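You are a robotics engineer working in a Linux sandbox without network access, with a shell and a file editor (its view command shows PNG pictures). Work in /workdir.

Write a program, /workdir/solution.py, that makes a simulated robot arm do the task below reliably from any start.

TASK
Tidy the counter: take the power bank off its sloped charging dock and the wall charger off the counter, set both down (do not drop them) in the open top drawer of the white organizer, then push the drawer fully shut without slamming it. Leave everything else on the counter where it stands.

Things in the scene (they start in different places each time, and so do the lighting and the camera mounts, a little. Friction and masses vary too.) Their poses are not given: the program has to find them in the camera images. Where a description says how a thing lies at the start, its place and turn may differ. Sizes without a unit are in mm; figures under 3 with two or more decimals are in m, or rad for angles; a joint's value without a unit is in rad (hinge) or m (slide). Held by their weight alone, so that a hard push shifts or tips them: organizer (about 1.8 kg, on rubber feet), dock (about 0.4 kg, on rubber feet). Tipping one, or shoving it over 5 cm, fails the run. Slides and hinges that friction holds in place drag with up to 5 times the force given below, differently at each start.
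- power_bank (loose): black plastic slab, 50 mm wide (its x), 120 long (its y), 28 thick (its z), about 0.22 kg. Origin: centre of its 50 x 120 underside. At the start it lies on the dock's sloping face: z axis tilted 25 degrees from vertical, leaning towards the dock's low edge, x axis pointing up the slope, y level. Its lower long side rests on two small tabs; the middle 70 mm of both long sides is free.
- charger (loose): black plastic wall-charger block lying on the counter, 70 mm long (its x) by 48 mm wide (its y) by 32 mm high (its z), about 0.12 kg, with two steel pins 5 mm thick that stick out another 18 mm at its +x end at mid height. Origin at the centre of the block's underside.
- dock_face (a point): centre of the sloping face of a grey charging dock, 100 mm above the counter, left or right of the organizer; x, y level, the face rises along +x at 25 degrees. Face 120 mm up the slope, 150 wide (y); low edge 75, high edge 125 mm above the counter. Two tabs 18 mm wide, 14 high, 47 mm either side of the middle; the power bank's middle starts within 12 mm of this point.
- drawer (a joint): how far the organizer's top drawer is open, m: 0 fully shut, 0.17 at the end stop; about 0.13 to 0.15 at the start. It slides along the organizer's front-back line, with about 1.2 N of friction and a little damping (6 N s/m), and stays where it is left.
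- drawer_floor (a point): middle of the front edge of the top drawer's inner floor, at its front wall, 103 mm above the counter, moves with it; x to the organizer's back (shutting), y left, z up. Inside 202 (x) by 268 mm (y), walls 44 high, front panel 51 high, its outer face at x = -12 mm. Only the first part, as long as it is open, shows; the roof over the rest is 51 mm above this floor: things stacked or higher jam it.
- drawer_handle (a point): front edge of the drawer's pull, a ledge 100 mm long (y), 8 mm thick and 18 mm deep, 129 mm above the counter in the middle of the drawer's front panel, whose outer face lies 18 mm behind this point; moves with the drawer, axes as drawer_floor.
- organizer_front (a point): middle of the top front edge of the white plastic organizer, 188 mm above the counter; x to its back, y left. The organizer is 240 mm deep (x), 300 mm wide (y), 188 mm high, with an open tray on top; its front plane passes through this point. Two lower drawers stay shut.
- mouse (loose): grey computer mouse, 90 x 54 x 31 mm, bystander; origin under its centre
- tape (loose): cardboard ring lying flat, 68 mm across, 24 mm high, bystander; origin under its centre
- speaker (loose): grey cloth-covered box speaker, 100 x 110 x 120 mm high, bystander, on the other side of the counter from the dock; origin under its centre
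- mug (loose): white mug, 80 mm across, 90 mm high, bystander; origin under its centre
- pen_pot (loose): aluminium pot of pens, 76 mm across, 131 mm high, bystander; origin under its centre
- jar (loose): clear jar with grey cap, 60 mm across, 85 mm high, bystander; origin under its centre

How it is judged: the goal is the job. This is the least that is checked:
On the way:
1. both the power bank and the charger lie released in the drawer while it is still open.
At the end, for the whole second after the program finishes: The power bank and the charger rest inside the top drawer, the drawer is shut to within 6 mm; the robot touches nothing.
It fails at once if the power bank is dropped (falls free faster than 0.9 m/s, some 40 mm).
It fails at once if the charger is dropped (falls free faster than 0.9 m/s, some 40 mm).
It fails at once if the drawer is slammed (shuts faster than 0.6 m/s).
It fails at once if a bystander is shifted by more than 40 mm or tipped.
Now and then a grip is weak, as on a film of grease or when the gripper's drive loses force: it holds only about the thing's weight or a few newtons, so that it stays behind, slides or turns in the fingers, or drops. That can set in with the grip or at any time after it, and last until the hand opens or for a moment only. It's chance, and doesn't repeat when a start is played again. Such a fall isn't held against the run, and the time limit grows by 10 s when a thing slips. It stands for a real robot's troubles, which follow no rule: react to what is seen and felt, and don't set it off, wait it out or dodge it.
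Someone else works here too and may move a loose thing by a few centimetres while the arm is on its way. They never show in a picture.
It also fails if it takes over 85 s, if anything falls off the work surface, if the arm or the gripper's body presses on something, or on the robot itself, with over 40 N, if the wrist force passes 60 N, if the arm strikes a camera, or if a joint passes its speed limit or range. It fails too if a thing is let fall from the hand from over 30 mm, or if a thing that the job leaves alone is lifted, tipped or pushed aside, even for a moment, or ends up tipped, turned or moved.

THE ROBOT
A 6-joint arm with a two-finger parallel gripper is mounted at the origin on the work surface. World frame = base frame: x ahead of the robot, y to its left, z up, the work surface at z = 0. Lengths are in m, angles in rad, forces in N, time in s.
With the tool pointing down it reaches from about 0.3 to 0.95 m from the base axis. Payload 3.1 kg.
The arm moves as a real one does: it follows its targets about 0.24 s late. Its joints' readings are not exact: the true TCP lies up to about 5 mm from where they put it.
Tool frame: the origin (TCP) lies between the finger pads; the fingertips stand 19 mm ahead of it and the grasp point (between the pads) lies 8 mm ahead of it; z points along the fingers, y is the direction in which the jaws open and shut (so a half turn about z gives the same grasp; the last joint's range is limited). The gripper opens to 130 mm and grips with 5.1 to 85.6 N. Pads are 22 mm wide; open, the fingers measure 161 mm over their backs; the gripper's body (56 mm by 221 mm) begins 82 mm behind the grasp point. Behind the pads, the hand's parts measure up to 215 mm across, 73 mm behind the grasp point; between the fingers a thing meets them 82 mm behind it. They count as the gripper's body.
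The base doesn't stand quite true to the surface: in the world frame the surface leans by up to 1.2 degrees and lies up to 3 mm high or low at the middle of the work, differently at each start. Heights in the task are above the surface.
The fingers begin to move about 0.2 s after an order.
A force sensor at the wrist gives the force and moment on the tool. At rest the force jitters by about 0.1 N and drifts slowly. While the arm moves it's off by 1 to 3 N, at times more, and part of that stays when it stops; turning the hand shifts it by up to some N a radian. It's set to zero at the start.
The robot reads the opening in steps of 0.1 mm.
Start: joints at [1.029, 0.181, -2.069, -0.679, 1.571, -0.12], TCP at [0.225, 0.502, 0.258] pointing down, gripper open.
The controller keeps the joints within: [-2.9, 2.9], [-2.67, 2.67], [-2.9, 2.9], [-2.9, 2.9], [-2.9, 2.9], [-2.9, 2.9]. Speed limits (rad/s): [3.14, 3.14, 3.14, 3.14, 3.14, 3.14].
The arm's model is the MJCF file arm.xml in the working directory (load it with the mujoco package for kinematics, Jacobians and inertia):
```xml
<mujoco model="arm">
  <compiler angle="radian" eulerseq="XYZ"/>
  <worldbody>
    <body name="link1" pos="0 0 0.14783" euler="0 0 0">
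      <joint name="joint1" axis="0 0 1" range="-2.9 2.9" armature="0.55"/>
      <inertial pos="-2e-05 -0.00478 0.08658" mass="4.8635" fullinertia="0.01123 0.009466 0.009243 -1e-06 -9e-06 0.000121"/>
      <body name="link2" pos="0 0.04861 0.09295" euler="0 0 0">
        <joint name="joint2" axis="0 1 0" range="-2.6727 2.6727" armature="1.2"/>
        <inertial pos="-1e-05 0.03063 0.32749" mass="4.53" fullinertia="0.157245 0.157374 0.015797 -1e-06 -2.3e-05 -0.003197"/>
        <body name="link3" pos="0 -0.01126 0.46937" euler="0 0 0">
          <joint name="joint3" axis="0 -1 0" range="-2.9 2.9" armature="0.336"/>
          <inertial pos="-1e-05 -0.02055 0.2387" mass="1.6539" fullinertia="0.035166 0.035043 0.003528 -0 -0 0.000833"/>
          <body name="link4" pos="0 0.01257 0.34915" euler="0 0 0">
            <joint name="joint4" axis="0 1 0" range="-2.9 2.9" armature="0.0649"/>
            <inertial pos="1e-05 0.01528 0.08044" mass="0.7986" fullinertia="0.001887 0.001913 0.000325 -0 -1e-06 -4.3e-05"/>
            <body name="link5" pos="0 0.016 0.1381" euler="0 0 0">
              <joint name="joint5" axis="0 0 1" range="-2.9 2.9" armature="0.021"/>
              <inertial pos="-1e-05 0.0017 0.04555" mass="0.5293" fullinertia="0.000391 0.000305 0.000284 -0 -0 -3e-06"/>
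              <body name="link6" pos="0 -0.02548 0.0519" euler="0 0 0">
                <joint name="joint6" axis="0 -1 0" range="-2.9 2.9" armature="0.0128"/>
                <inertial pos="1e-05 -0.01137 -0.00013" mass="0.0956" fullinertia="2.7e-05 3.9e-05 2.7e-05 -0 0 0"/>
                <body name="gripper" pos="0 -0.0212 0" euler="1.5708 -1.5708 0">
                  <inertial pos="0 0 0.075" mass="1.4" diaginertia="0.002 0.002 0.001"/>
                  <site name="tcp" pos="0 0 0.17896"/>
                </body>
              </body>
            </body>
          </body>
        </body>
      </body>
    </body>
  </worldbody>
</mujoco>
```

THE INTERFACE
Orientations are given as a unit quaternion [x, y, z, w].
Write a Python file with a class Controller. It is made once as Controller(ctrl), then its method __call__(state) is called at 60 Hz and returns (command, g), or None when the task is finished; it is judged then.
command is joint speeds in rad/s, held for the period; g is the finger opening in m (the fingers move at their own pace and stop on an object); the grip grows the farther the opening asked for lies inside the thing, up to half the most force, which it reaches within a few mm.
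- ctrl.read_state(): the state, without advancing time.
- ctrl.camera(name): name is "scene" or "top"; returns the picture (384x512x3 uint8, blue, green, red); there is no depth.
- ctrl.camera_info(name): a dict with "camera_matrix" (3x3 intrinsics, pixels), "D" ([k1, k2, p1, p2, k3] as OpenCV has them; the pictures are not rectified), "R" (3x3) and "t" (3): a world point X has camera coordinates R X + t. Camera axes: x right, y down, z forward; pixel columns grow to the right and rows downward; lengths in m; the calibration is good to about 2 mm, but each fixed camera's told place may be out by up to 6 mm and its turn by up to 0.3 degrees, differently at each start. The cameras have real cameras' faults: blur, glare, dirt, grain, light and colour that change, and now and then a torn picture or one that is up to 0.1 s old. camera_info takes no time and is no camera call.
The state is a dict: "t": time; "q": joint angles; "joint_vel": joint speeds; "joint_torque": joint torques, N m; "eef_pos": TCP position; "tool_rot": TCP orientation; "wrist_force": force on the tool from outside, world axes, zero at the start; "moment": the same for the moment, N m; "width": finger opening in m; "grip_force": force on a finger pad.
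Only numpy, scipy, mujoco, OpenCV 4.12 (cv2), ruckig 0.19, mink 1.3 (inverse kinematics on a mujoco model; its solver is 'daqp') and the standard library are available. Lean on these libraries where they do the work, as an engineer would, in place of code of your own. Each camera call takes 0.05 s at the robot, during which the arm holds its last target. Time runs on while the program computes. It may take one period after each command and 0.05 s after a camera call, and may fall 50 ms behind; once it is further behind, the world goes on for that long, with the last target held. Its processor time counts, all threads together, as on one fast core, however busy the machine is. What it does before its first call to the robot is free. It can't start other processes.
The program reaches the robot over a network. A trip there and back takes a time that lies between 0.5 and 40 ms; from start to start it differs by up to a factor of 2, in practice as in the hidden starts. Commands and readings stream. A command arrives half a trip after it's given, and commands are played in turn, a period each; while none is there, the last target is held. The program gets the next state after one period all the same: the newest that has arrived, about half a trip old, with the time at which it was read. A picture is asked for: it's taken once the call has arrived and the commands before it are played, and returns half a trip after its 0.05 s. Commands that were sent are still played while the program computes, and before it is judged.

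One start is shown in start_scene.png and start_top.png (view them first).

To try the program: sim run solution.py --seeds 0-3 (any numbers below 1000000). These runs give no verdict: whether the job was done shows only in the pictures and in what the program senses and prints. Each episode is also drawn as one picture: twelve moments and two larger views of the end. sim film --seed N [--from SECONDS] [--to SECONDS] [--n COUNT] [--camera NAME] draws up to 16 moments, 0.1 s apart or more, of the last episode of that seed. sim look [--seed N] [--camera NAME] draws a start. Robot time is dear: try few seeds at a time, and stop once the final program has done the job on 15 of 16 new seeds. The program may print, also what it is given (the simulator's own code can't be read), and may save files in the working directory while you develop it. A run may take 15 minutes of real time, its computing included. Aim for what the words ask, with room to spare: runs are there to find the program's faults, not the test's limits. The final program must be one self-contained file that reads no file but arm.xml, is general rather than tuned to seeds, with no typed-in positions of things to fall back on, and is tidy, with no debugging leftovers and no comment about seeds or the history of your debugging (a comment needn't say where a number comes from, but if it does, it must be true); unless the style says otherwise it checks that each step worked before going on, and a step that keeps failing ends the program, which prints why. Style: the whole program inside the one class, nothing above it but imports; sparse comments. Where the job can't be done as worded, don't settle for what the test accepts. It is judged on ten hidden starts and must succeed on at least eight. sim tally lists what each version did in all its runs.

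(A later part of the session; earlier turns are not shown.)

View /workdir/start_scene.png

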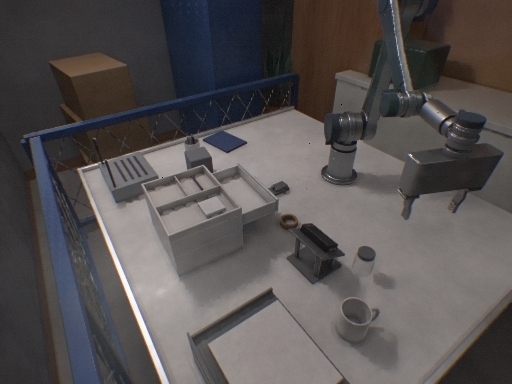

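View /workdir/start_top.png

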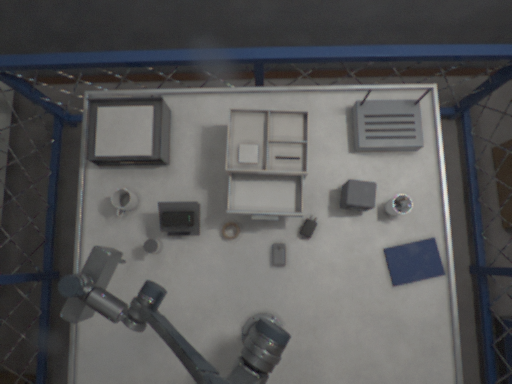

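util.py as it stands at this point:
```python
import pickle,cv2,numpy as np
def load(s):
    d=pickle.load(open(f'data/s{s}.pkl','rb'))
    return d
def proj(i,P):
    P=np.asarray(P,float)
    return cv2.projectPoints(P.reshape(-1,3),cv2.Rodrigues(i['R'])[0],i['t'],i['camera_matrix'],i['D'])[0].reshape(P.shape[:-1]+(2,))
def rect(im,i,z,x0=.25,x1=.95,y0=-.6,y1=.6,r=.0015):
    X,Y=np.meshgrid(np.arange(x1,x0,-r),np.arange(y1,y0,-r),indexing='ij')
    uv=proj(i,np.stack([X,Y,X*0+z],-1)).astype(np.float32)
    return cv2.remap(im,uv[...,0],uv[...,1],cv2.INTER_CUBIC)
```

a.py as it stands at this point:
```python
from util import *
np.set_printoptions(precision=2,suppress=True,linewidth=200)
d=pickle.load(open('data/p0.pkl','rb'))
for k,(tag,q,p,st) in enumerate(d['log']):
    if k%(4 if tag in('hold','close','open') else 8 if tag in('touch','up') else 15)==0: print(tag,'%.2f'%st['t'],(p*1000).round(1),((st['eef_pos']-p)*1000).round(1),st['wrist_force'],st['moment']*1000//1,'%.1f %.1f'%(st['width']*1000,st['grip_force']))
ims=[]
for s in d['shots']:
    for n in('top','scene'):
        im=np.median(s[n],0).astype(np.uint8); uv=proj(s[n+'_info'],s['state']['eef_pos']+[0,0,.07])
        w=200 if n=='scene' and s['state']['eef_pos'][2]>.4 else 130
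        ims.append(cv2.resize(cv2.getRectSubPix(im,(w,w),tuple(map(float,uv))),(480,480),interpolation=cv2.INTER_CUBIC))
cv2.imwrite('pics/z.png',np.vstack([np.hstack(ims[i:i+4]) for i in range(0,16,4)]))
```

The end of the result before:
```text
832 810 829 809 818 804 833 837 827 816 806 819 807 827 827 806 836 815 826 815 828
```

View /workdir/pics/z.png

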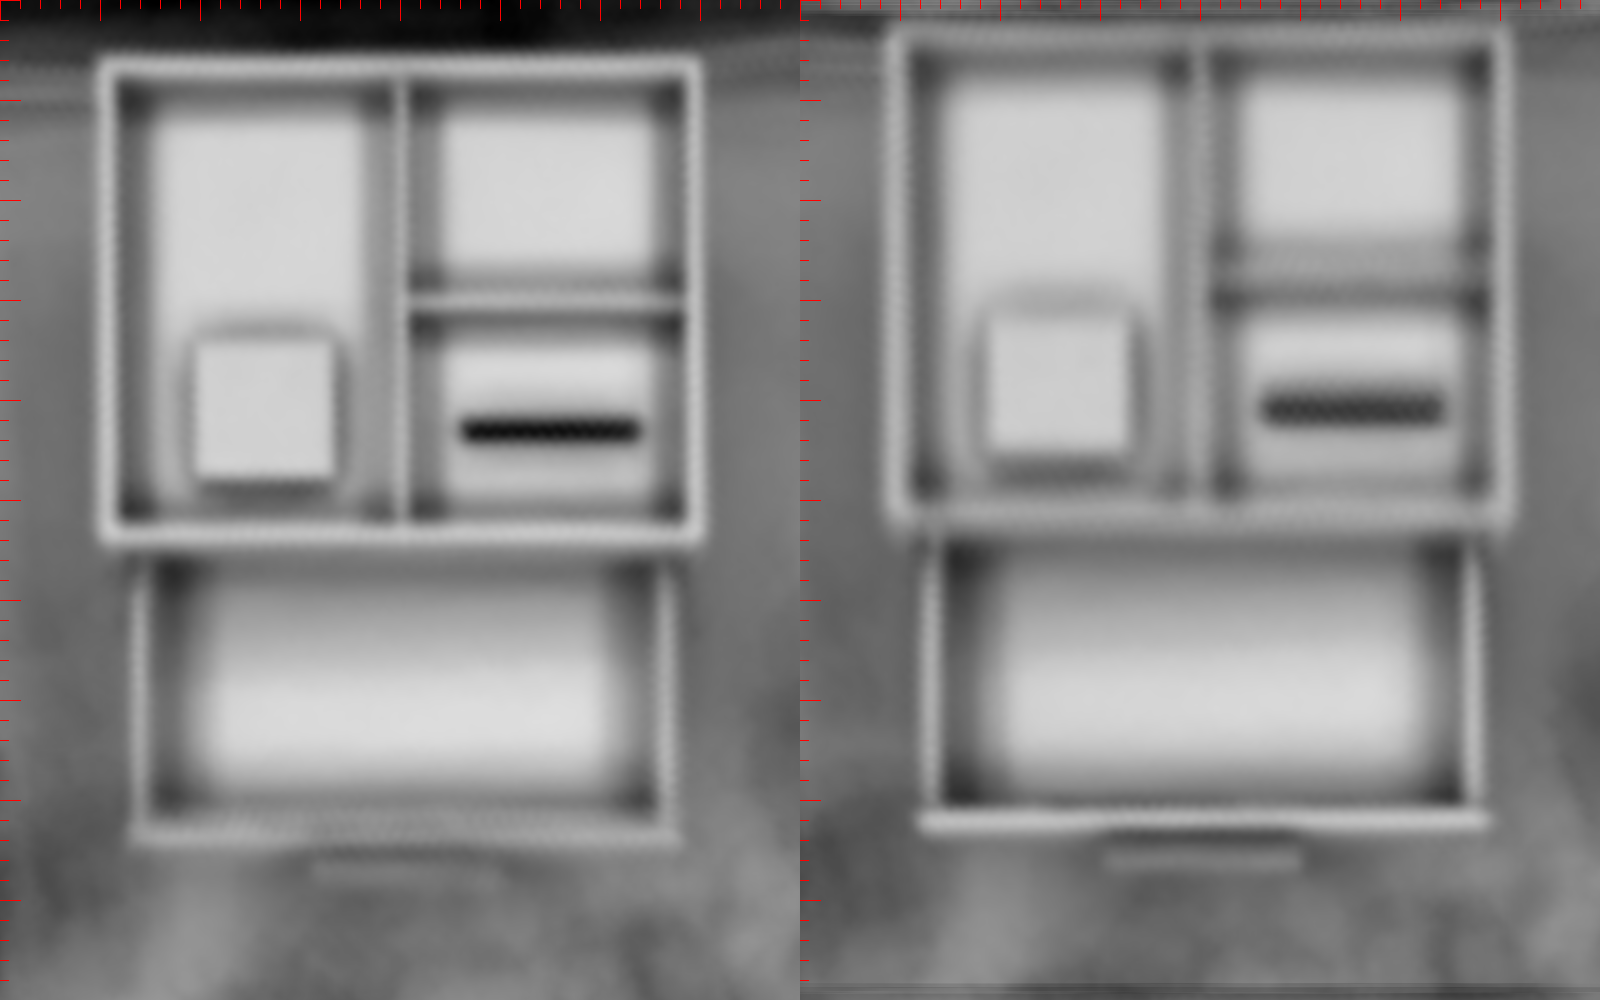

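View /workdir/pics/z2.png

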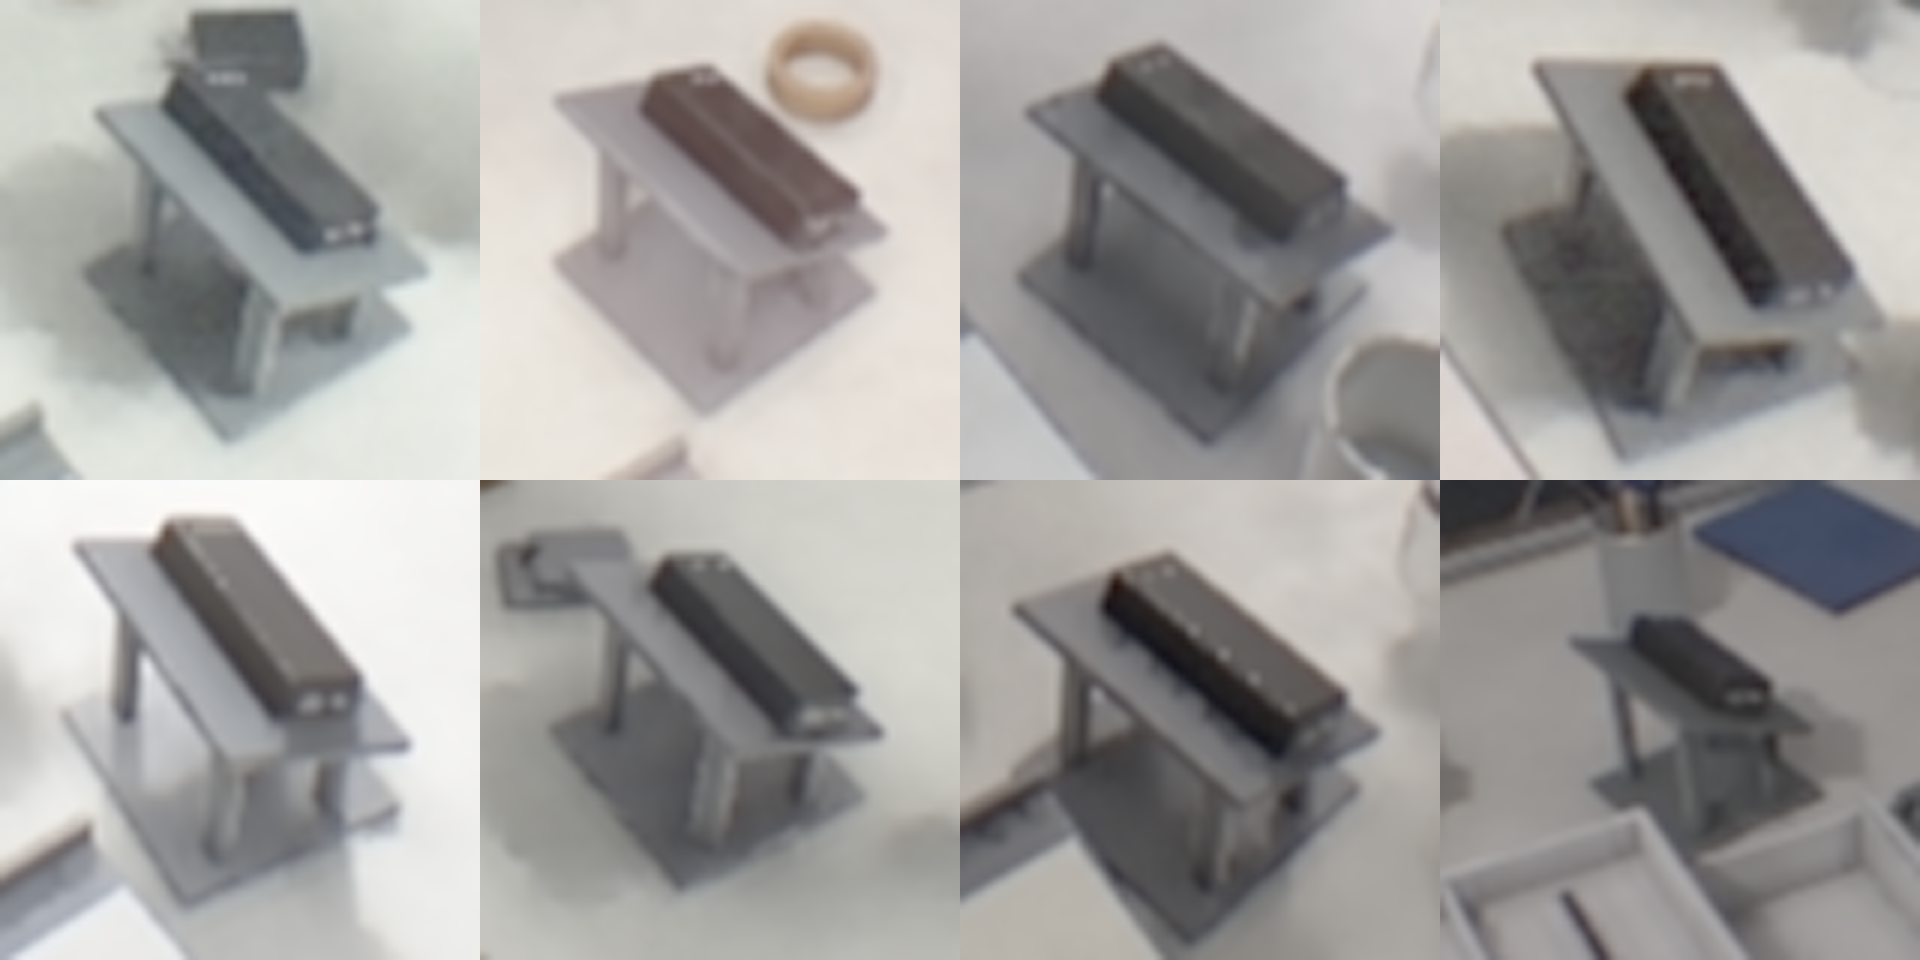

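```bash
cd /workdir; cat > part1.py <<'E'
import itertools

import cv2
import mink
import mujoco
import numpy as np
import ruckig
from scipy import ndimage
from scipy.spatial.transform import Rotation


class Controller:
    """Puts the power bank and the charger into the organizer's top drawer and shuts it.

    Poses are 4x4 matrices. One box model of the scene serves to fit edges in both cameras,
    to tell what is hidden and to measure clearances. Motions are generators of joint targets.
    """

    class Failed(Exception):
        pass

    DT = 1 / 60
    FLOOR = 0.103
    SLOPE = np.radians(25)
    HALF = {'bank': np.array([25, 60, 14]) / 1e3, 'charger': np.array([35, 24, 16]) / 1e3}
    LINKS = ('link1', 'link2', 'link3', 'link4', 'link5')
    HAND = ('hand', 'finger_a', 'finger_b')
    BYSTANDERS = ('speaker', 'tape', 'mouse', 'jar', 'mug', 'pen_pot')

    # Shape, centre and half size in mm, and how the outline looks (None: not used for fitting).
    PARTS = {
        'counter': [('box', (0, 0, -50), (1500, 1500, 50), None)],
        'organizer': [('box', (120, 0, 80), (120, 150, 80), None),
                      ('box', (3, 0, 174), (3, 150, 14), 'rim'),
                      ('box', (237, 0, 174), (3, 150, 14), 'rim'),
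                      ('box', (120, 147, 174), (114, 3, 14), 'rim'),
                      ('box', (120, -147, 174), (114, 3, 14), 'rim'),
                      ('box', (120, 0, 174), (114, 2, 14), 'rim'),
                      ('box', (120, -73, 174), (2, 71, 14), 'rim'),
                      ('box', (-12, 0, 50), (12, 50, 35), None)],
        'drawer': [('box', (101, 0, 101), (101, 138, 2), None),
                   ('box', (-6, 0, 126), (6, 143, 28), 'rim'),
                   ('box', (101, 136, 125), (101, 2, 22), 'rim'),
                   ('box', (101, -136, 125), (101, 2, 22), 'rim'),
                   ('box', (-21, 0, 129), (9, 50, 4), None)],
        'dock': [('box', (0, 0, 3), (62, 75, 2), 'dark'),
                 ('box', (0, 55, 45), (40, 6, 35), None),
                 ('box', (0, -55, 45), (40, 6, 35), None)],
        'face': [('box', (0, 0, -2), (60, 75, 2), 'dark')],
        'bank': [('box', (0, 0, 0), (25, 60, 14), 'dark')],
        'charger': [('box', (0, 0, 0), (35, 24, 16), 'dark')],
        # The pins are too thin to see for sure, so room is kept for them at both ends.
        'pins': [('box', (0, 0, 0), (53, 12, 3), None)],
        'mouse': [('box', (0, 0, 12), (45, 27, 12), 'dark'), ('box', (0, 0, 24), (35, 20, 7), None)],
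        'tape': [('round', (0, 0, 12), (34, 34, 12), 'dark'), ('round', (0, 0, 12), (22, 22, 12), 'rim')],
        'speaker': [('box', (0, 0, 60), (50, 55, 60), 'dark')],
        'jar': [('round', (0, 0, 42), (30, 30, 43), 'dark')],
        'mug': [('round', (0, 0, 45), (40, 40, 45), 'any'), ('round', (0, 0, 45), (34, 34, 45), 'dark')],
        'pen_pot': [('round', (0, 0, 50), (38, 38, 50), 'any'), ('round', (0, 0, 115), (20, 20, 16), None)],
        'hand': [('box', (0, 0, -118), (28, 110.5, 44), 'any'), ('round', (0, 0, -175), (28, 28, 14), None)],
        'finger_a': [('box', (0, 8, -23), (11, 8, 42), None), ('box', (0, 16, -70), (22, 27, 5), None)],
        'finger_b': [('box', (0, -8, -23), (11, 8, 42), None), ('box', (0, -16, -70), (22, 27, 5), None)],
        'cap': [('round', (0, 0, 225), (27, 27, 35), 'any')],
        'link1': [('round', (0, 0, 0), (52, 52, 148), None)],
        'link2': [('rod', (0, 35, 235), (40, 40, 235), None), ('box', (0, 20, 469), (42, 70, 42), None),
                  ('box', (0, -20, 0), (50, 95, 50), None)],
        'link3': [('rod', (0, -20, 175), (28, 28, 175), None), ('box', (0, -20, 349), (34, 60, 34), None)],
        'link4': [('rod', (0, 16, 70), (31, 31, 70), None)],
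        'link5': [('rod', (0, 0, 26), (22, 22, 20), None)],
    }

    def __init__(self, ctrl):
        cv2.setNumThreads(1)
        self.ctrl = ctrl
        self.rng = np.random.default_rng(0)
        self.arm = mink.Configuration(mujoco.MjModel.from_xml_path('arm.xml'))
        self.task = mink.FrameTask('tcp', 'site', position_cost=1.0, orientation_cost=0.3, lm_damping=0.05)
        self.build_world()
        self.lens, self.camera = {}, {}
        self.pose = {'counter': np.eye(4)}
        self.state = self.q = self.held = None
        self.opening = 0.13
        self.steps = self.job()

    def __call__(self, state):
        self.state = state
        if self.q is None:
            self.q = np.array(state['q'])
            self.force = np.array(state['wrist_force'])
        self.force = 0.5 * (self.force + state['wrist_force'])
        try:
            target = next(self.steps)
        except StopIteration:
            return None
        except self.Failed as why:
            print(f'Gave up at {state["t"]:.1f} s: {why}')
            return None
        speed = np.clip((target - self.q) / self.DT, -2.6, 2.6)
        self.q = self.q + speed * self.DT
        return speed, self.opening

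    # Geometry

    @staticmethod
    def frame(pos=(0, 0, 0), turn=(0, 0, 0)):
        T = np.eye(4)
        T[:3, :3] = cv2.Rodrigues(np.array(turn, float))[0]
        T[:3, 3] = pos
        return T

    @classmethod
    def planar(cls, x, y, yaw, z=0.0):
        return cls.frame((x, y, z), (0, 0, yaw))

    @staticmethod
    def shifted(T, by):
        T = T.copy()
        T[:3, 3] += by
        return T

    @staticmethod
    def apply(T, points):
        return np.asarray(points) @ T[:3, :3].T + T[:3, 3]

    def build_world(self):
        kinds = {'box': mujoco.mjtGeom.mjGEOM_BOX, 'round': mujoco.mjtGeom.mjGEOM_CYLINDER,
                 'rod': mujoco.mjtGeom.mjGEOM_CAPSULE}
        spec = mujoco.MjSpec()
        self.outline = {}
        for name, parts in self.PARTS.items():
            body = spec.worldbody.add_body(name=name, mocap=True)
            pieces, looks = [], []
            for kind, centre, half, look in parts:
                centre, half = np.array(centre) / 1e3, np.array(half) / 1e3
                body.add_geom(type=kinds[kind], pos=centre, size=half if kind == 'box' else [half[0], half[2], 0],
                              group=int(name == 'pins'))
                if look:
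                    new = list(self.edge_pieces(kind, centre, half, look))
                    pieces += new
                    looks += [look] * len(new)
            self.outline[name] = np.array(pieces), np.array(looks)
        self.world = spec.compile()
        self.data = mujoco.MjData(self.world)
        self.index = {name: i for i, name in enumerate(self.PARTS)}
        self.geoms = {name: np.flatnonzero(self.world.geom_bodyid == i + 1) for name, i in self.index.items()}

    @staticmethod
    def edge_pieces(kind, centre, half, look):
        """Short pieces of a part's edges: middle, half length as a vector, normals of the two faces."""
        axes = np.eye(3)
        if kind == 'round':
            for a in np.arange(16) * np.pi / 8:
                out = np.array([np.cos(a), np.sin(a), 0])
                yield centre + half * (out + axes[2]), np.cross(axes[2], out) * half[0] * 0.15, axes[2], out - axes[2]
            return
        for (k, i, j), si, sj in itertools.product(((0, 2, 1), (1, 2, 0), (2, 0, 1)), (1, -1), (1, -1)):
            if half[k] < 0.01 or look == 'rim' and (k == 2 or si < 0):
                continue
            length = half[k] - 0.003
            count = int(np.clip(round(length / 0.006), 1, 9))
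            for u in (np.arange(count) + 0.5) * 2 / count - 1:
                middle = centre + half * (si * axes[i] + sj * axes[j]) + u * length * axes[k]
                yield middle, axes[k] * length / count, si * axes[i], sj * axes[j]

    def stage(self, poses):
        self.data.mocap_pos[:] = (0, 0, -9)
        for name, i in self.index.items():
            T = poses.get('charger' if name == 'pins' else name)
            if T is not None:
                self.data.mocap_pos[i] = T[:3, 3]
                mujoco.mju_mat2Quat(self.data.mocap_quat[i], T[:3, :3].ravel())
        mujoco.mj_kinematics(self.world, self.data)

    def tcp(self, q=None):
        self.arm.update(self.q if q is None else q)
        return self.arm.get_transform_frame_to_world('tcp', 'site').as_matrix()

    def hand_poses(self, T, width):
        side = T[:3, 1] * width / 2
        return {'hand': T, 'finger_a': self.shifted(T, side), 'finger_b': self.shifted(T, -side),
                'cap': T * (1, -1, -1, 1)}

    def arm_poses(self, q, width):
        poses = self.hand_poses(self.tcp(q), width)
        for name in self.LINKS:
            poses[name] = self.arm.get_transform_frame_to_world(name, 'body').as_matrix()
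        return poses

    def dock_poses(self, T):
        face = T @ self.frame((0, 0, 0.1), (0, -self.SLOPE, 0))
        return {'dock': T, 'face': face, 'bank': face @ self.frame((0, 0, self.HALF['bank'][2]))}

    def gap(self):
        """How far the drawer's inner front wall stands out from the organizer's front plane."""
        return -(np.linalg.inv(self.pose['organizer']) @ self.pose['drawer'])[0, 3]

    # Vision

    def look(self, count=3):
        arm = self.arm_poses(np.array(self.state['q']), self.state['width'])
        views = []
        for name in ('top', 'scene'):
            if name not in self.camera:
                info = self.ctrl.camera_info(name)
                self.lens[name] = np.array(info['camera_matrix'], float), np.array(info['D'], float)
                self.camera[name] = self.frame(info['t'], Rotation.from_matrix(info['R']).as_rotvec())
            grey = np.median([self.ctrl.camera(name) @ np.float32([0.25, 0.5, 0.25]) for _ in range(count)], axis=0)
            image = np.log(cv2.GaussianBlur(grey, (0, 0), 0.6) + np.float32(0.3) * grey.mean())
            views.append({'name': name, 'image': image, 'arm': arm})
        return views

    def project(self, name, points, camera=None):
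        K, (k1, k2, p1, p2, k3) = self.lens[name]
        c = self.apply(self.camera[name] if camera is None else camera, points)
        x, y = c[..., 0] / c[..., 2], c[..., 1] / c[..., 2]
        r = x * x + y * y
        gain = 1 + r * (k1 + r * (k2 + r * k3)) + 2 * (p1 * y + p2 * x)
        return np.stack([K[0, 0] * (x * gain + p2 * r) + K[0, 2], K[1, 1] * (y * gain + p1 * r) + K[1, 2]], -1)

    def unproject(self, name, pixel, z):
        back = np.linalg.inv(self.camera[name])
        ray = back[:3, :3] @ np.append(cv2.undistortPoints(np.array([[pixel]], float), *self.lens[name]), 1)
        return back[:3, 3] + ray * (z - back[2, 3]) / ray[2]

    def visible_edges(self, view_name, poses, names):
        """The edge pieces of the named things that show in a camera, and how many more are hidden."""
        camera = poses.get('camera', self.camera[view_name])
        eye = -camera[:3, :3].T @ camera[:3, 3]
        rows = []
        for k, name in enumerate(names):
            pieces, looks = self.outline[name]
            middle, along, n1, n2 = (pieces @ poses[name][:3, :3].T).transpose(1, 0, 2)
            middle = middle + poses[name][:3, 3]
            front1, front2 = (np.sum(n * (eye - middle), 1) > 0 for n in (n1, n2))
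            use = np.where(looks == 'dark', front1 != front2, front1 | front2)
            outward = np.where(front1[:, None], n2, n1)
            sign = (looks == 'dark') * 1.0 - (looks == 'rim')
            rows.append(np.c_[middle, along, outward, pieces[:, 0], sign, np.full(len(use), k)][use])
        rows = np.vstack(rows)
        middle, total = rows[:, :3], len(rows)
        self.stage(poses)
        length = np.linalg.norm(middle - eye, axis=1)
        hit, depth = np.zeros(total, np.int32), np.zeros(total)
        mujoco.mj_multiRay(self.world, self.data, eye, ((middle - eye) / length[:, None]).ravel(),
                           np.uint8([1, 0, 0, 0, 0, 0]), True, -1, hit, depth, None, total, 10.0)
        uv, end, out = self.project(view_name, [middle, middle + rows[:, 3:6], middle + 0.002 * rows[:, 6:9]], camera)
        along = end - uv
        normal = along[:, ::-1] * (1, -1) / (np.linalg.norm(along, axis=1, keepdims=True) + 1e-9)
        normal *= np.where(np.sum(normal * (out - uv), 1) < 0, -1, 1)[:, None]
        seen = ((hit < 0) | (depth > length - 0.006)) & np.all((uv > 4) & (uv < (507, 379)), 1)
        return {'uv': uv[seen], 'along': along[seen], 'normal': normal[seen], 'local': rows[seen, 9:12],
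                'sign': rows[seen, 12], 'owner': rows[seen, 13].astype(int), 'hidden': total - seen.sum()}

    @staticmethod
    def edge_profiles(image, edges, reach):
        """Contrast across each edge piece at half-pixel steps from -reach to reach."""
        across = np.arange(-reach - 0.5, reach + 0.6, 0.5)[:, None] * edges['normal'][:, None, None]
        along = np.linspace(-0.75, 0.75, 4)[:, None, None] * edges['along'][:, None, None]
        grid = (edges['uv'][:, None, None] + along + across).astype(np.float32)
        values = cv2.remap(image, grid.reshape(-1, grid.shape[2], 2), None, cv2.INTER_CUBIC,
                           borderMode=cv2.BORDER_REPLICATE).reshape(grid.shape[:3])
        slope = values[..., 2:] - values[..., :-2]
        mean, sign = slope.mean(1), edges['sign'][:, None]
        return np.maximum(np.where(sign == 0, abs(mean), sign * mean) - 0.5 * slope.std(1), 0)

    def fit(self, views, build, sigma, names, rounds=(6, 3, 2)):
        """Finds the x, within about sigma of zero, that lays the edges of build(x, view) on the pictures'.

        Returns x, a score up to 1 and the share of the outline that shows in the better view.
        """
        sigma = np.array(sigma, float)
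        x = np.zeros(len(sigma))
        for reach in rounds:
            contrast, jacobian, share = [], [], 0.0
            for view in views:
                def poses_at(y):
                    return {**self.pose, **view['arm'], **build(y * sigma, view)}

                def pixels(y):
                    poses = poses_at(y)
                    T = np.array([poses[name] for name in wanted])[edges['owner']]
                    points = np.einsum('nij,nj->ni', T[:, :3, :3], edges['local']) + T[:, :3, 3]
                    return self.project(view['name'], points, poses.get('camera'))

                wanted = view.get('only', names)
                edges = self.visible_edges(view['name'], poses_at(x), wanted)
                count = len(edges['uv'])
                if count:
                    share = max(share, count / (count + edges['hidden']))
                    contrast.append(self.edge_profiles(view['image'], edges, reach + 2))
                    moved = np.array([pixels(x + step) for step in 0.01 * np.eye(len(x))])
                    jacobian.append(np.sum((moved - edges['uv']) * edges['normal'], 2).T / 0.01)
            if not contrast:
                return x * sigma, 0.0, 0.0
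            x, score = self.align(x, np.vstack(jacobian), np.vstack(contrast), reach)
        return x * sigma, score, share

    def align(self, x, J, contrast, reach):
        rows, mid = np.arange(len(J)), contrast.shape[1] // 2
        crest = ndimage.maximum_filter1d(contrast, 5, axis=1)
        strength = contrast / np.hypot(contrast, 0.05)
        merit = strength * (contrast / (crest + 1e-6)) ** 2
        merit[:, [0, -1]] = 0

        def merits(steps):
            return merit[rows, np.clip(np.rint(2 * steps @ J.T).astype(int) + mid, 0, 2 * mid)]

        step = np.zeros(len(x))
        if reach > 3:
            pool = step[None]
            for spread in (1.0, 0.5, 0.25, 0.12):
                pool = np.vstack([pool, self.rng.choice(pool, 500) + spread * self.rng.normal(size=(500, len(x)))])
                pool = pool[np.argsort(0.1 * np.sum((x + pool) ** 2, 1) - merits(pool).sum(1))[:15]]
            step = pool[0]
        before, here, after = contrast[:, :-2], contrast[:, 1:-1], contrast[:, 2:]
        peaks = strength[:, 1:-1] * ((here > before) & (here >= after))
        fraction = np.clip(0.5 * (before - after) / np.minimum(before - 2 * here + after, -1e-9), -1, 1)
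        offset = (np.arange(1, 2 * mid) - mid + fraction) / 2
        for width in (1.2, 1.0, 0.8, 0.7, 0.7):
            weights = peaks * np.exp(-0.5 * ((offset - (J @ step)[:, None]) / width) ** 2)
            best = weights.argmax(1)
            JW = J.T * weights[rows, best] / 0.6 ** 2
            step = np.linalg.solve(JW @ J + np.eye(len(x)), JW @ offset[rows, best] - x)
        return x + step, (merits(step).sum() + 1) / (len(J) + 3)

    @staticmethod
    def direction_maps(view):
        """For 24 directions, how clearly the picture brightens that way at each pixel; zero-padded."""
        if 'maps' not in view:
            gy, gx = np.gradient(view['image'])
            size = np.hypot(gx, gy) + np.float32(1e-6)
            clear = size / np.hypot(size, np.float32(0.04)) * size / cv2.dilate(size, np.ones((3, 3)))
            view['maps'] = np.zeros((24, 384 + 400, 512 + 400), np.float32)
            for k, a in enumerate(np.arange(24, dtype=np.float32) * np.float32(np.pi / 12)):
                match = np.square(np.maximum((gx * np.cos(a) + gy * np.sin(a)) / size, 0))
                view['maps'][k, 200:-200, 200:-200] = clear * match * match * match
        return view['maps']

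    def scan(self, view, place, centres, radius, yaws, height, keep):
        """Slides the outline of place(x, y, yaw) over the top picture; returns the best (x, y, yaw)."""
        maps, found = self.direction_maps(view), []
        for cx, cy in centres:
            origin, rim = self.project('top', [[cx, cy, height], [cx, cy + radius, height]])
            r = int(np.linalg.norm(rim - origin)) + 1
            votes = np.zeros((len(yaws), 2 * r + 1, 2 * r + 1), np.float32)
            for total, yaw in zip(votes, yaws):
                poses = place(cx, cy, yaw)
                edges = self.visible_edges('top', poses, list(poses))
                bins = np.rint(np.arctan2(*edges['normal'].T[::-1]) * 12 / np.pi).astype(int)
                for (u, v), k, sign in zip(np.rint(edges['uv']).astype(int) + 200, bins, edges['sign']):
                    window = maps[:, v - r:v + r + 1, u - r:u + r + 1]
                    if sign >= 0:
                        total += window[k % 24]
                    if sign <= 0:
                        total += window[(k + 12) % 24]
                total /= len(bins) + 1
            best = votes.max(0)
            for _ in range(keep):
                v, u = np.unravel_index(best.argmax(), best.shape)
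                x, y, _ = self.unproject('top', origin + (u - r, v - r), height)
                found.append((best[v, u], x, y, yaws[votes[:, v, u].argmax()]))
                best[max(v - 5, 0):v + 6, max(u - 5, 0):u + 6] = 0
        chosen = []
        for _, x, y, yaw in sorted(found, reverse=True):
            if len(chosen) < keep and all(np.hypot(x - c[0], y - c[1]) > 0.02 for c in chosen):
                chosen.append(np.array([x, y, yaw]))
        return chosen

    def detect(self, views, place, centres, radius, yaws, height, keep=4):
        """Candidates (score, poses) for a thing that place(x, y, yaw) puts in the scene, best first."""
        results = []
        for start in self.scan(views[0], place, centres, radius, np.radians(yaws), height, keep):
            x, score, share = self.fit(views, lambda x, _: place(*(start + x)), (0.005, 0.005, 0.08),
                                       list(place(*start)), (4, 2))
            results.append((score * min(1, 0.4 + share), place(*(start + x))))
        return sorted(results, key=lambda r: -r[0])

    def shade(self, views, name, T):
        """Log brightness of a box-shaped thing less that of its surroundings, where it looks darkest."""
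        shades = [0.0]
        for view in views:
            edges = self.visible_edges(view['name'], {**self.pose, **view['arm'], name: T}, [name])
            if len(edges['uv']) > edges['hidden']:
                middle = self.project(view['name'], self.apply(T, np.array(self.PARTS[name][0][1]) / 1e3))
                inner, outer = (ndimage.map_coordinates(view['image'], uv.T[::-1], order=1, mode='nearest')
                                for uv in ((edges['uv'] + middle) / 2, edges['uv'] + 4 * edges['normal']))
                shades.append(np.median(inner) - np.percentile(outer, 75))
        return min(shades)

    @staticmethod
    def tiles(far):
        return [(x, y) for x in np.arange(0.22, far, 0.24) for y in np.arange(-0.48, 0.5, 0.24)]

    def resting(self, name, support='counter', lift=0.0, turn=(0, 0, 0)):
        """A placing function for a thing that lies on a support, by its x and y in the world."""
        base, own = self.pose[support], self.frame((0, 0, lift), turn)

        def place(x, y, yaw):
            u, v = np.linalg.solve(base[:2, :2], np.array([x, y]) - base[:2, 3] - lift * base[:2, 2])
            return {name: base @ self.planar(u, v, yaw) @ own}
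        return place

    def find_furniture(self, views):
        top = views[:1]
        score, found = self.detect(top, self.resting('organizer'), [c for c in self.tiles(0.8) if c[0] > 0.3],
                                   0.13, range(-36, 37, 3), 0.188)[0]
        if score < 0.3:
            raise self.Failed('the organizer is not to be seen')
        self.pose.update(found)
        self.find_drawer(top, np.arange(0.07, 0.18, 0.02))
        score, found = self.detect(top, lambda *p: self.dock_poses(self.planar(*p)), self.tiles(0.8),
                                   0.13, range(-56, 57, 8), 0.1, 6)[0]
        if score < 0.35:
            raise self.Failed('the dock is not to be seen')
        self.pose.update(found)

    def find_drawer(self, views, gaps):
        results = []
        for gap in gaps:
            def build(x, _):
                return {'drawer': self.pose['organizer'] @ self.frame((x[0] - gap, 0, 0))}
            x, score, _ = self.fit(views, build, [0.01], ['drawer'], (5, 2))
            results.append((score, build(x, None)))
        self.pose.update(max(results, key=lambda r: r[0])[1])

    def calibrate(self, earlier, views):
        """Corrects the cameras against the hand, then finds the counter's lean from the furniture."""
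        marks = ['hand', 'cap']
        earlier = [{**view, 'only': marks} for view in earlier]
        for name in self.camera:
            def aim(x, _):
                return {'camera': self.frame(turn=(*x, 0)) @ self.camera[name]}
            x = self.fit([v for v in earlier + views if v['name'] == name], aim, [0.005] * 2, marks, (7, 2))[0]
            self.camera[name] = aim(x, None)['camera']
        self.find_furniture(views)
        organizer, dock, gap = self.pose['organizer'], self.pose['dock'], self.gap()
        pivot = self.pose['drawer'][:3, 3]

        def build(x, view):
            counter = self.frame(pivot + (0, 0, x[0]), (x[1], x[2], 0)) @ self.frame(-pivot)
            poses = self.dock_poses(counter @ dock @ self.planar(*x[3:6]))
            poses['bank'] = poses['bank'] @ self.planar(*x[6:9])
            poses['organizer'] = counter @ organizer @ self.planar(*x[9:12])
            poses['drawer'] = poses['organizer'] @ self.frame((x[12] - gap, 0, 0))
            fix = x[13:19] if view['name'] == 'top' else x[19:25]
            return {**poses, 'counter': counter, 'camera': self.frame(fix[:3], fix[3:]) @ self.camera[view['name']]}

        sigma = [0.003, 0.012, 0.012, 0.003, 0.003, 0.02, 0.002, 0.007, 0.01, 0.002, 0.002, 0.005, 0.002]
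        sigma += [0.0025, 0.0025, 0.0025, 0.002, 0.002, 0.002] * 2
        names = ['organizer', 'drawer', 'dock', 'face', 'bank'] + marks
        x = self.fit(earlier + views, build, sigma, names, (3, 3, 2, 2))[0]
        solved = [build(x, view) for view in views]
        for view, poses in zip(views, solved):
            self.camera[view['name']] = poses.pop('camera')
            self.pose.update(poses)

    def find_loose(self, views):
        def candidates(name, yaws, lift=0.0, keep=4):
            height = lift + (self.PARTS[name][0][1][2] + self.PARTS[name][0][2][2]) / 1e3
            found = self.detect(views, self.resting(name, lift=lift), self.tiles(0.8), 0.13, yaws, height, keep)
            return [(score, poses[name]) for score, poses in found if self.vacant(name, poses[name])]

        def adopt(name, yaws):
            for score, T in candidates(name, yaws, keep=6)[:1]:
                if score > 0.35:
                    self.pose[name] = T

        adopt('speaker', range(0, 180, 12))
        adopt('tape', [0])
        # The charger and the mouse look alike, so they are chosen as a pair.
        chargers = [(s - 0.3 * self.shade(views, 'charger', T), T)
                    for s, T in candidates('charger', range(-90, 90, 12), self.HALF['charger'][2], 8) if s > 0.45]
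        mice = candidates('mouse', range(-90, 90, 12), keep=8) + [(0.4, None)]
        pairs = [(a + b, C, M) for a, C in chargers for b, M in mice
                 if M is None or np.linalg.norm((C - M)[:2, 3]) > 0.045]
        if not pairs:
            raise self.Failed('the charger is not to be seen')
        _, self.pose['charger'], mouse = max(pairs, key=lambda p: p[0])
        if mouse is not None:
            self.pose['mouse'] = mouse
        for name in ('jar', 'mug', 'pen_pot'):
            adopt(name, [0])

    def vacant(self, name, T):
        others = [n for n in self.pose if n not in (name, 'counter')]
        self.stage({**self.pose, name: T})
        return self.distance([name], others, 0.0) > -0.01

    def distance(self, movers, others, limit):
        """Least distance between two groups of staged things, capped at limit."""
        a, b = (np.concatenate([self.geoms[n] for n in group]) for group in (movers, others))
        centre, reach = self.data.geom_xpos, self.world.geom_aabb[:, 3:, None]
        extent = (abs(self.data.geom_xmat.reshape(-1, 3, 3)) @ reach)[..., 0]
        apart = (abs(centre[a, None] - centre[b]) - extent[a, None] - extent[b]).max(2)
        return min([limit] + [mujoco.mj_geomDistance(self.world, self.data, a[i], b[j], limit, None)
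                              for i, j in np.argwhere(apart < limit)])
E
cat > off.py <<'E'
from util import *
import time,sys,os
np.set_printoptions(precision=3,suppress=True,linewidth=200)
def cls():
    ns={}; src=open('part1.py').read()+(open('part2.py').read() if os.path.exists('part2.py') else '\n    def job(self): yield\n')
    exec(compile(src,'sol','exec'),ns); return ns['Controller']
class Fake:
    def __init__(s): s.k=0
    def camera(s,n): s.k+=1; return s.d[n][s.k%len(s.d[n])]
    def camera_info(s,n): return s.d[n+'_info']
def shot(c,d):
    c.ctrl.d=d; c.state=d['state']; c.q=d['state']['q']; return c.look()
def draw(c,v,names=None,f=3,crop=None):
    im=np.exp(v['image']); im=(im-im.min())/(np.percentile(im,99.5)-im.min()); im=cv2.cvtColor((np.clip(cv2.resize(im,None,fx=f,fy=f,interpolation=cv2.INTER_CUBIC),0,1)**.8*255).astype(np.uint8),8)
    P={**c.pose,**v['arm']}
    names=names or [n for n in P if len(c.outline[n][0])]
    e=c.visible_edges(v['name'],P,names)
    for uv,a,o in zip(e['uv'],e['along'],e['owner']):
        col={'charger':(0,0,255),'bank':(0,0,255),'mouse':(255,128,0),'jar':(0,255,255),'mug':(255,0,255)}.get(names[o],(0,200,0))
        cv2.line(im,tuple((((uv-.5*a+.5)*f-.5)*16).astype(int)),tuple((((uv+.5*a+.5)*f-.5)*16).astype(int)),col,1,cv2.LINE_AA,4)
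    if crop: im=im[int(crop[1]*f):int(crop[3]*f),int(crop[0]*f):int(crop[2]*f)]
    return im
def grid(ims,n,fn='pics/z.png'):
    while len(ims)%n: ims.append(ims[0]*0)
    cv2.imwrite(fn,np.vstack([np.hstack(ims[i:i+n]) for i in range(0,len(ims),n)]))
E
cat > t1.py <<'E'
from off import *
C=cls()
# hand dimensions: free the cap height, body top and bottom
for s in range(3):
    c=C(Fake()); sh=pickle.load(open(f'data/p{s}.pkl','rb'))['shots']; V=sum([shot(c,d) for d in sh],[])
    for n in c.camera:
        aim=lambda x,v:{'camera':c.frame(turn=(*x,0))@c.camera[n]}
        print(n,[ (c.fit([v],aim,[.005]*2,['hand','cap'],(7,2))[0]*1300).round(1).tolist() for v in V if v['name']==n])
        x=c.fit([v for v in V if v['name']==n],aim,[.005]*2,['hand','cap'],(7,2))[0]; c.camera[n]=aim(x,0)['camera']
    def b(x,v):
        f=x[:6] if v['name']=='top' else x[6:12]
        return {'camera':c.frame(f[:3],f[3:])@c.camera[v['name']],'cap':v['arm']['cap']@c.frame((0,0,x[12]))}
    x,sc,_=c.fit(V,b,[.003]*12+[.01],['hand','cap'],(3,3,2,2)); print(x*1000,sc)
    c.camera={v['name']:b(x,v)['camera'] for v in V[:2]}
    if s==1:
        ims=[]
        for v in V:
            im=draw(c,v,['hand','cap'],4); uv=c.project(v['name'],c.apply(v['arm']['hand'],[0,0,-.12]))*4
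            ims.append(cv2.getRectSubPix(im,(480,480),tuple(map(float,uv))))
        grid(ims,4)
E
python t1.py
```

View /workdir/pics/z.png

```text
top [[5.6, -7.2], [13.7, -8.2], [13.0, -8.4], [2.6, -5.5], [4.3, -2.2], [5.3, -3.3], [2.8, -0.0], [2.4, -1.8]]
scene [[8.5, -7.1], [-0.5, -12.5], [18.3, -4.8], [22.1, 7.0], [19.6, 14.0], [17.2, 11.2], [13.4, 9.9], [12.4, 8.6]]
[ 1.389 -1.151 -7.085 -1.066  0.243  1.979  0.21  -9.68   1.605 -7.797 -1.589 -5.406 -0.246] 0.41816242186561703
top [[-6.8, -9.6], [-9.9, -12.7], [-9.8, -14.2], [-8.3, -10.1], [-10.3, -9.3], [-7.7, -9.9], [-8.4, -7.1], [-9.1, -8.2]]
scene [[17.1, -8.7], [-22.7, -13.5], [12.8, 6.7], [16.4, 7.5], [12.4, 5.1], [10.0, 4.7], [7.1, 1.5], [5.3, 1.3]]
[ 0.451  4.579 -5.832  4.222  0.249 -1.914  0.99  -9.423  4.612 -8.835  1.353 -3.087 -2.445] 0.4581216293305919
top [[7.0, -6.4], [12.9, -7.2], [14.8, -7.9], [3.6, -4.1], [4.2, -2.7], [7.0, -2.5], [5.3, 3.4], [1.2, 1.5]]
scene [[9.4, 1.7], [3.7, 12.9], [1.8, 21.8], [5.0, 8.1], [5.9, 12.3], [3.6, 13.0], [2.1, 11.0], [1.2, 8.6]]
[  3.927  -0.976 -14.976  -0.005  -1.412   3.354   1.812  -4.041  -4.444  -2.626  -1.908  -2.337  -4.487] 0.4400967623330865
```

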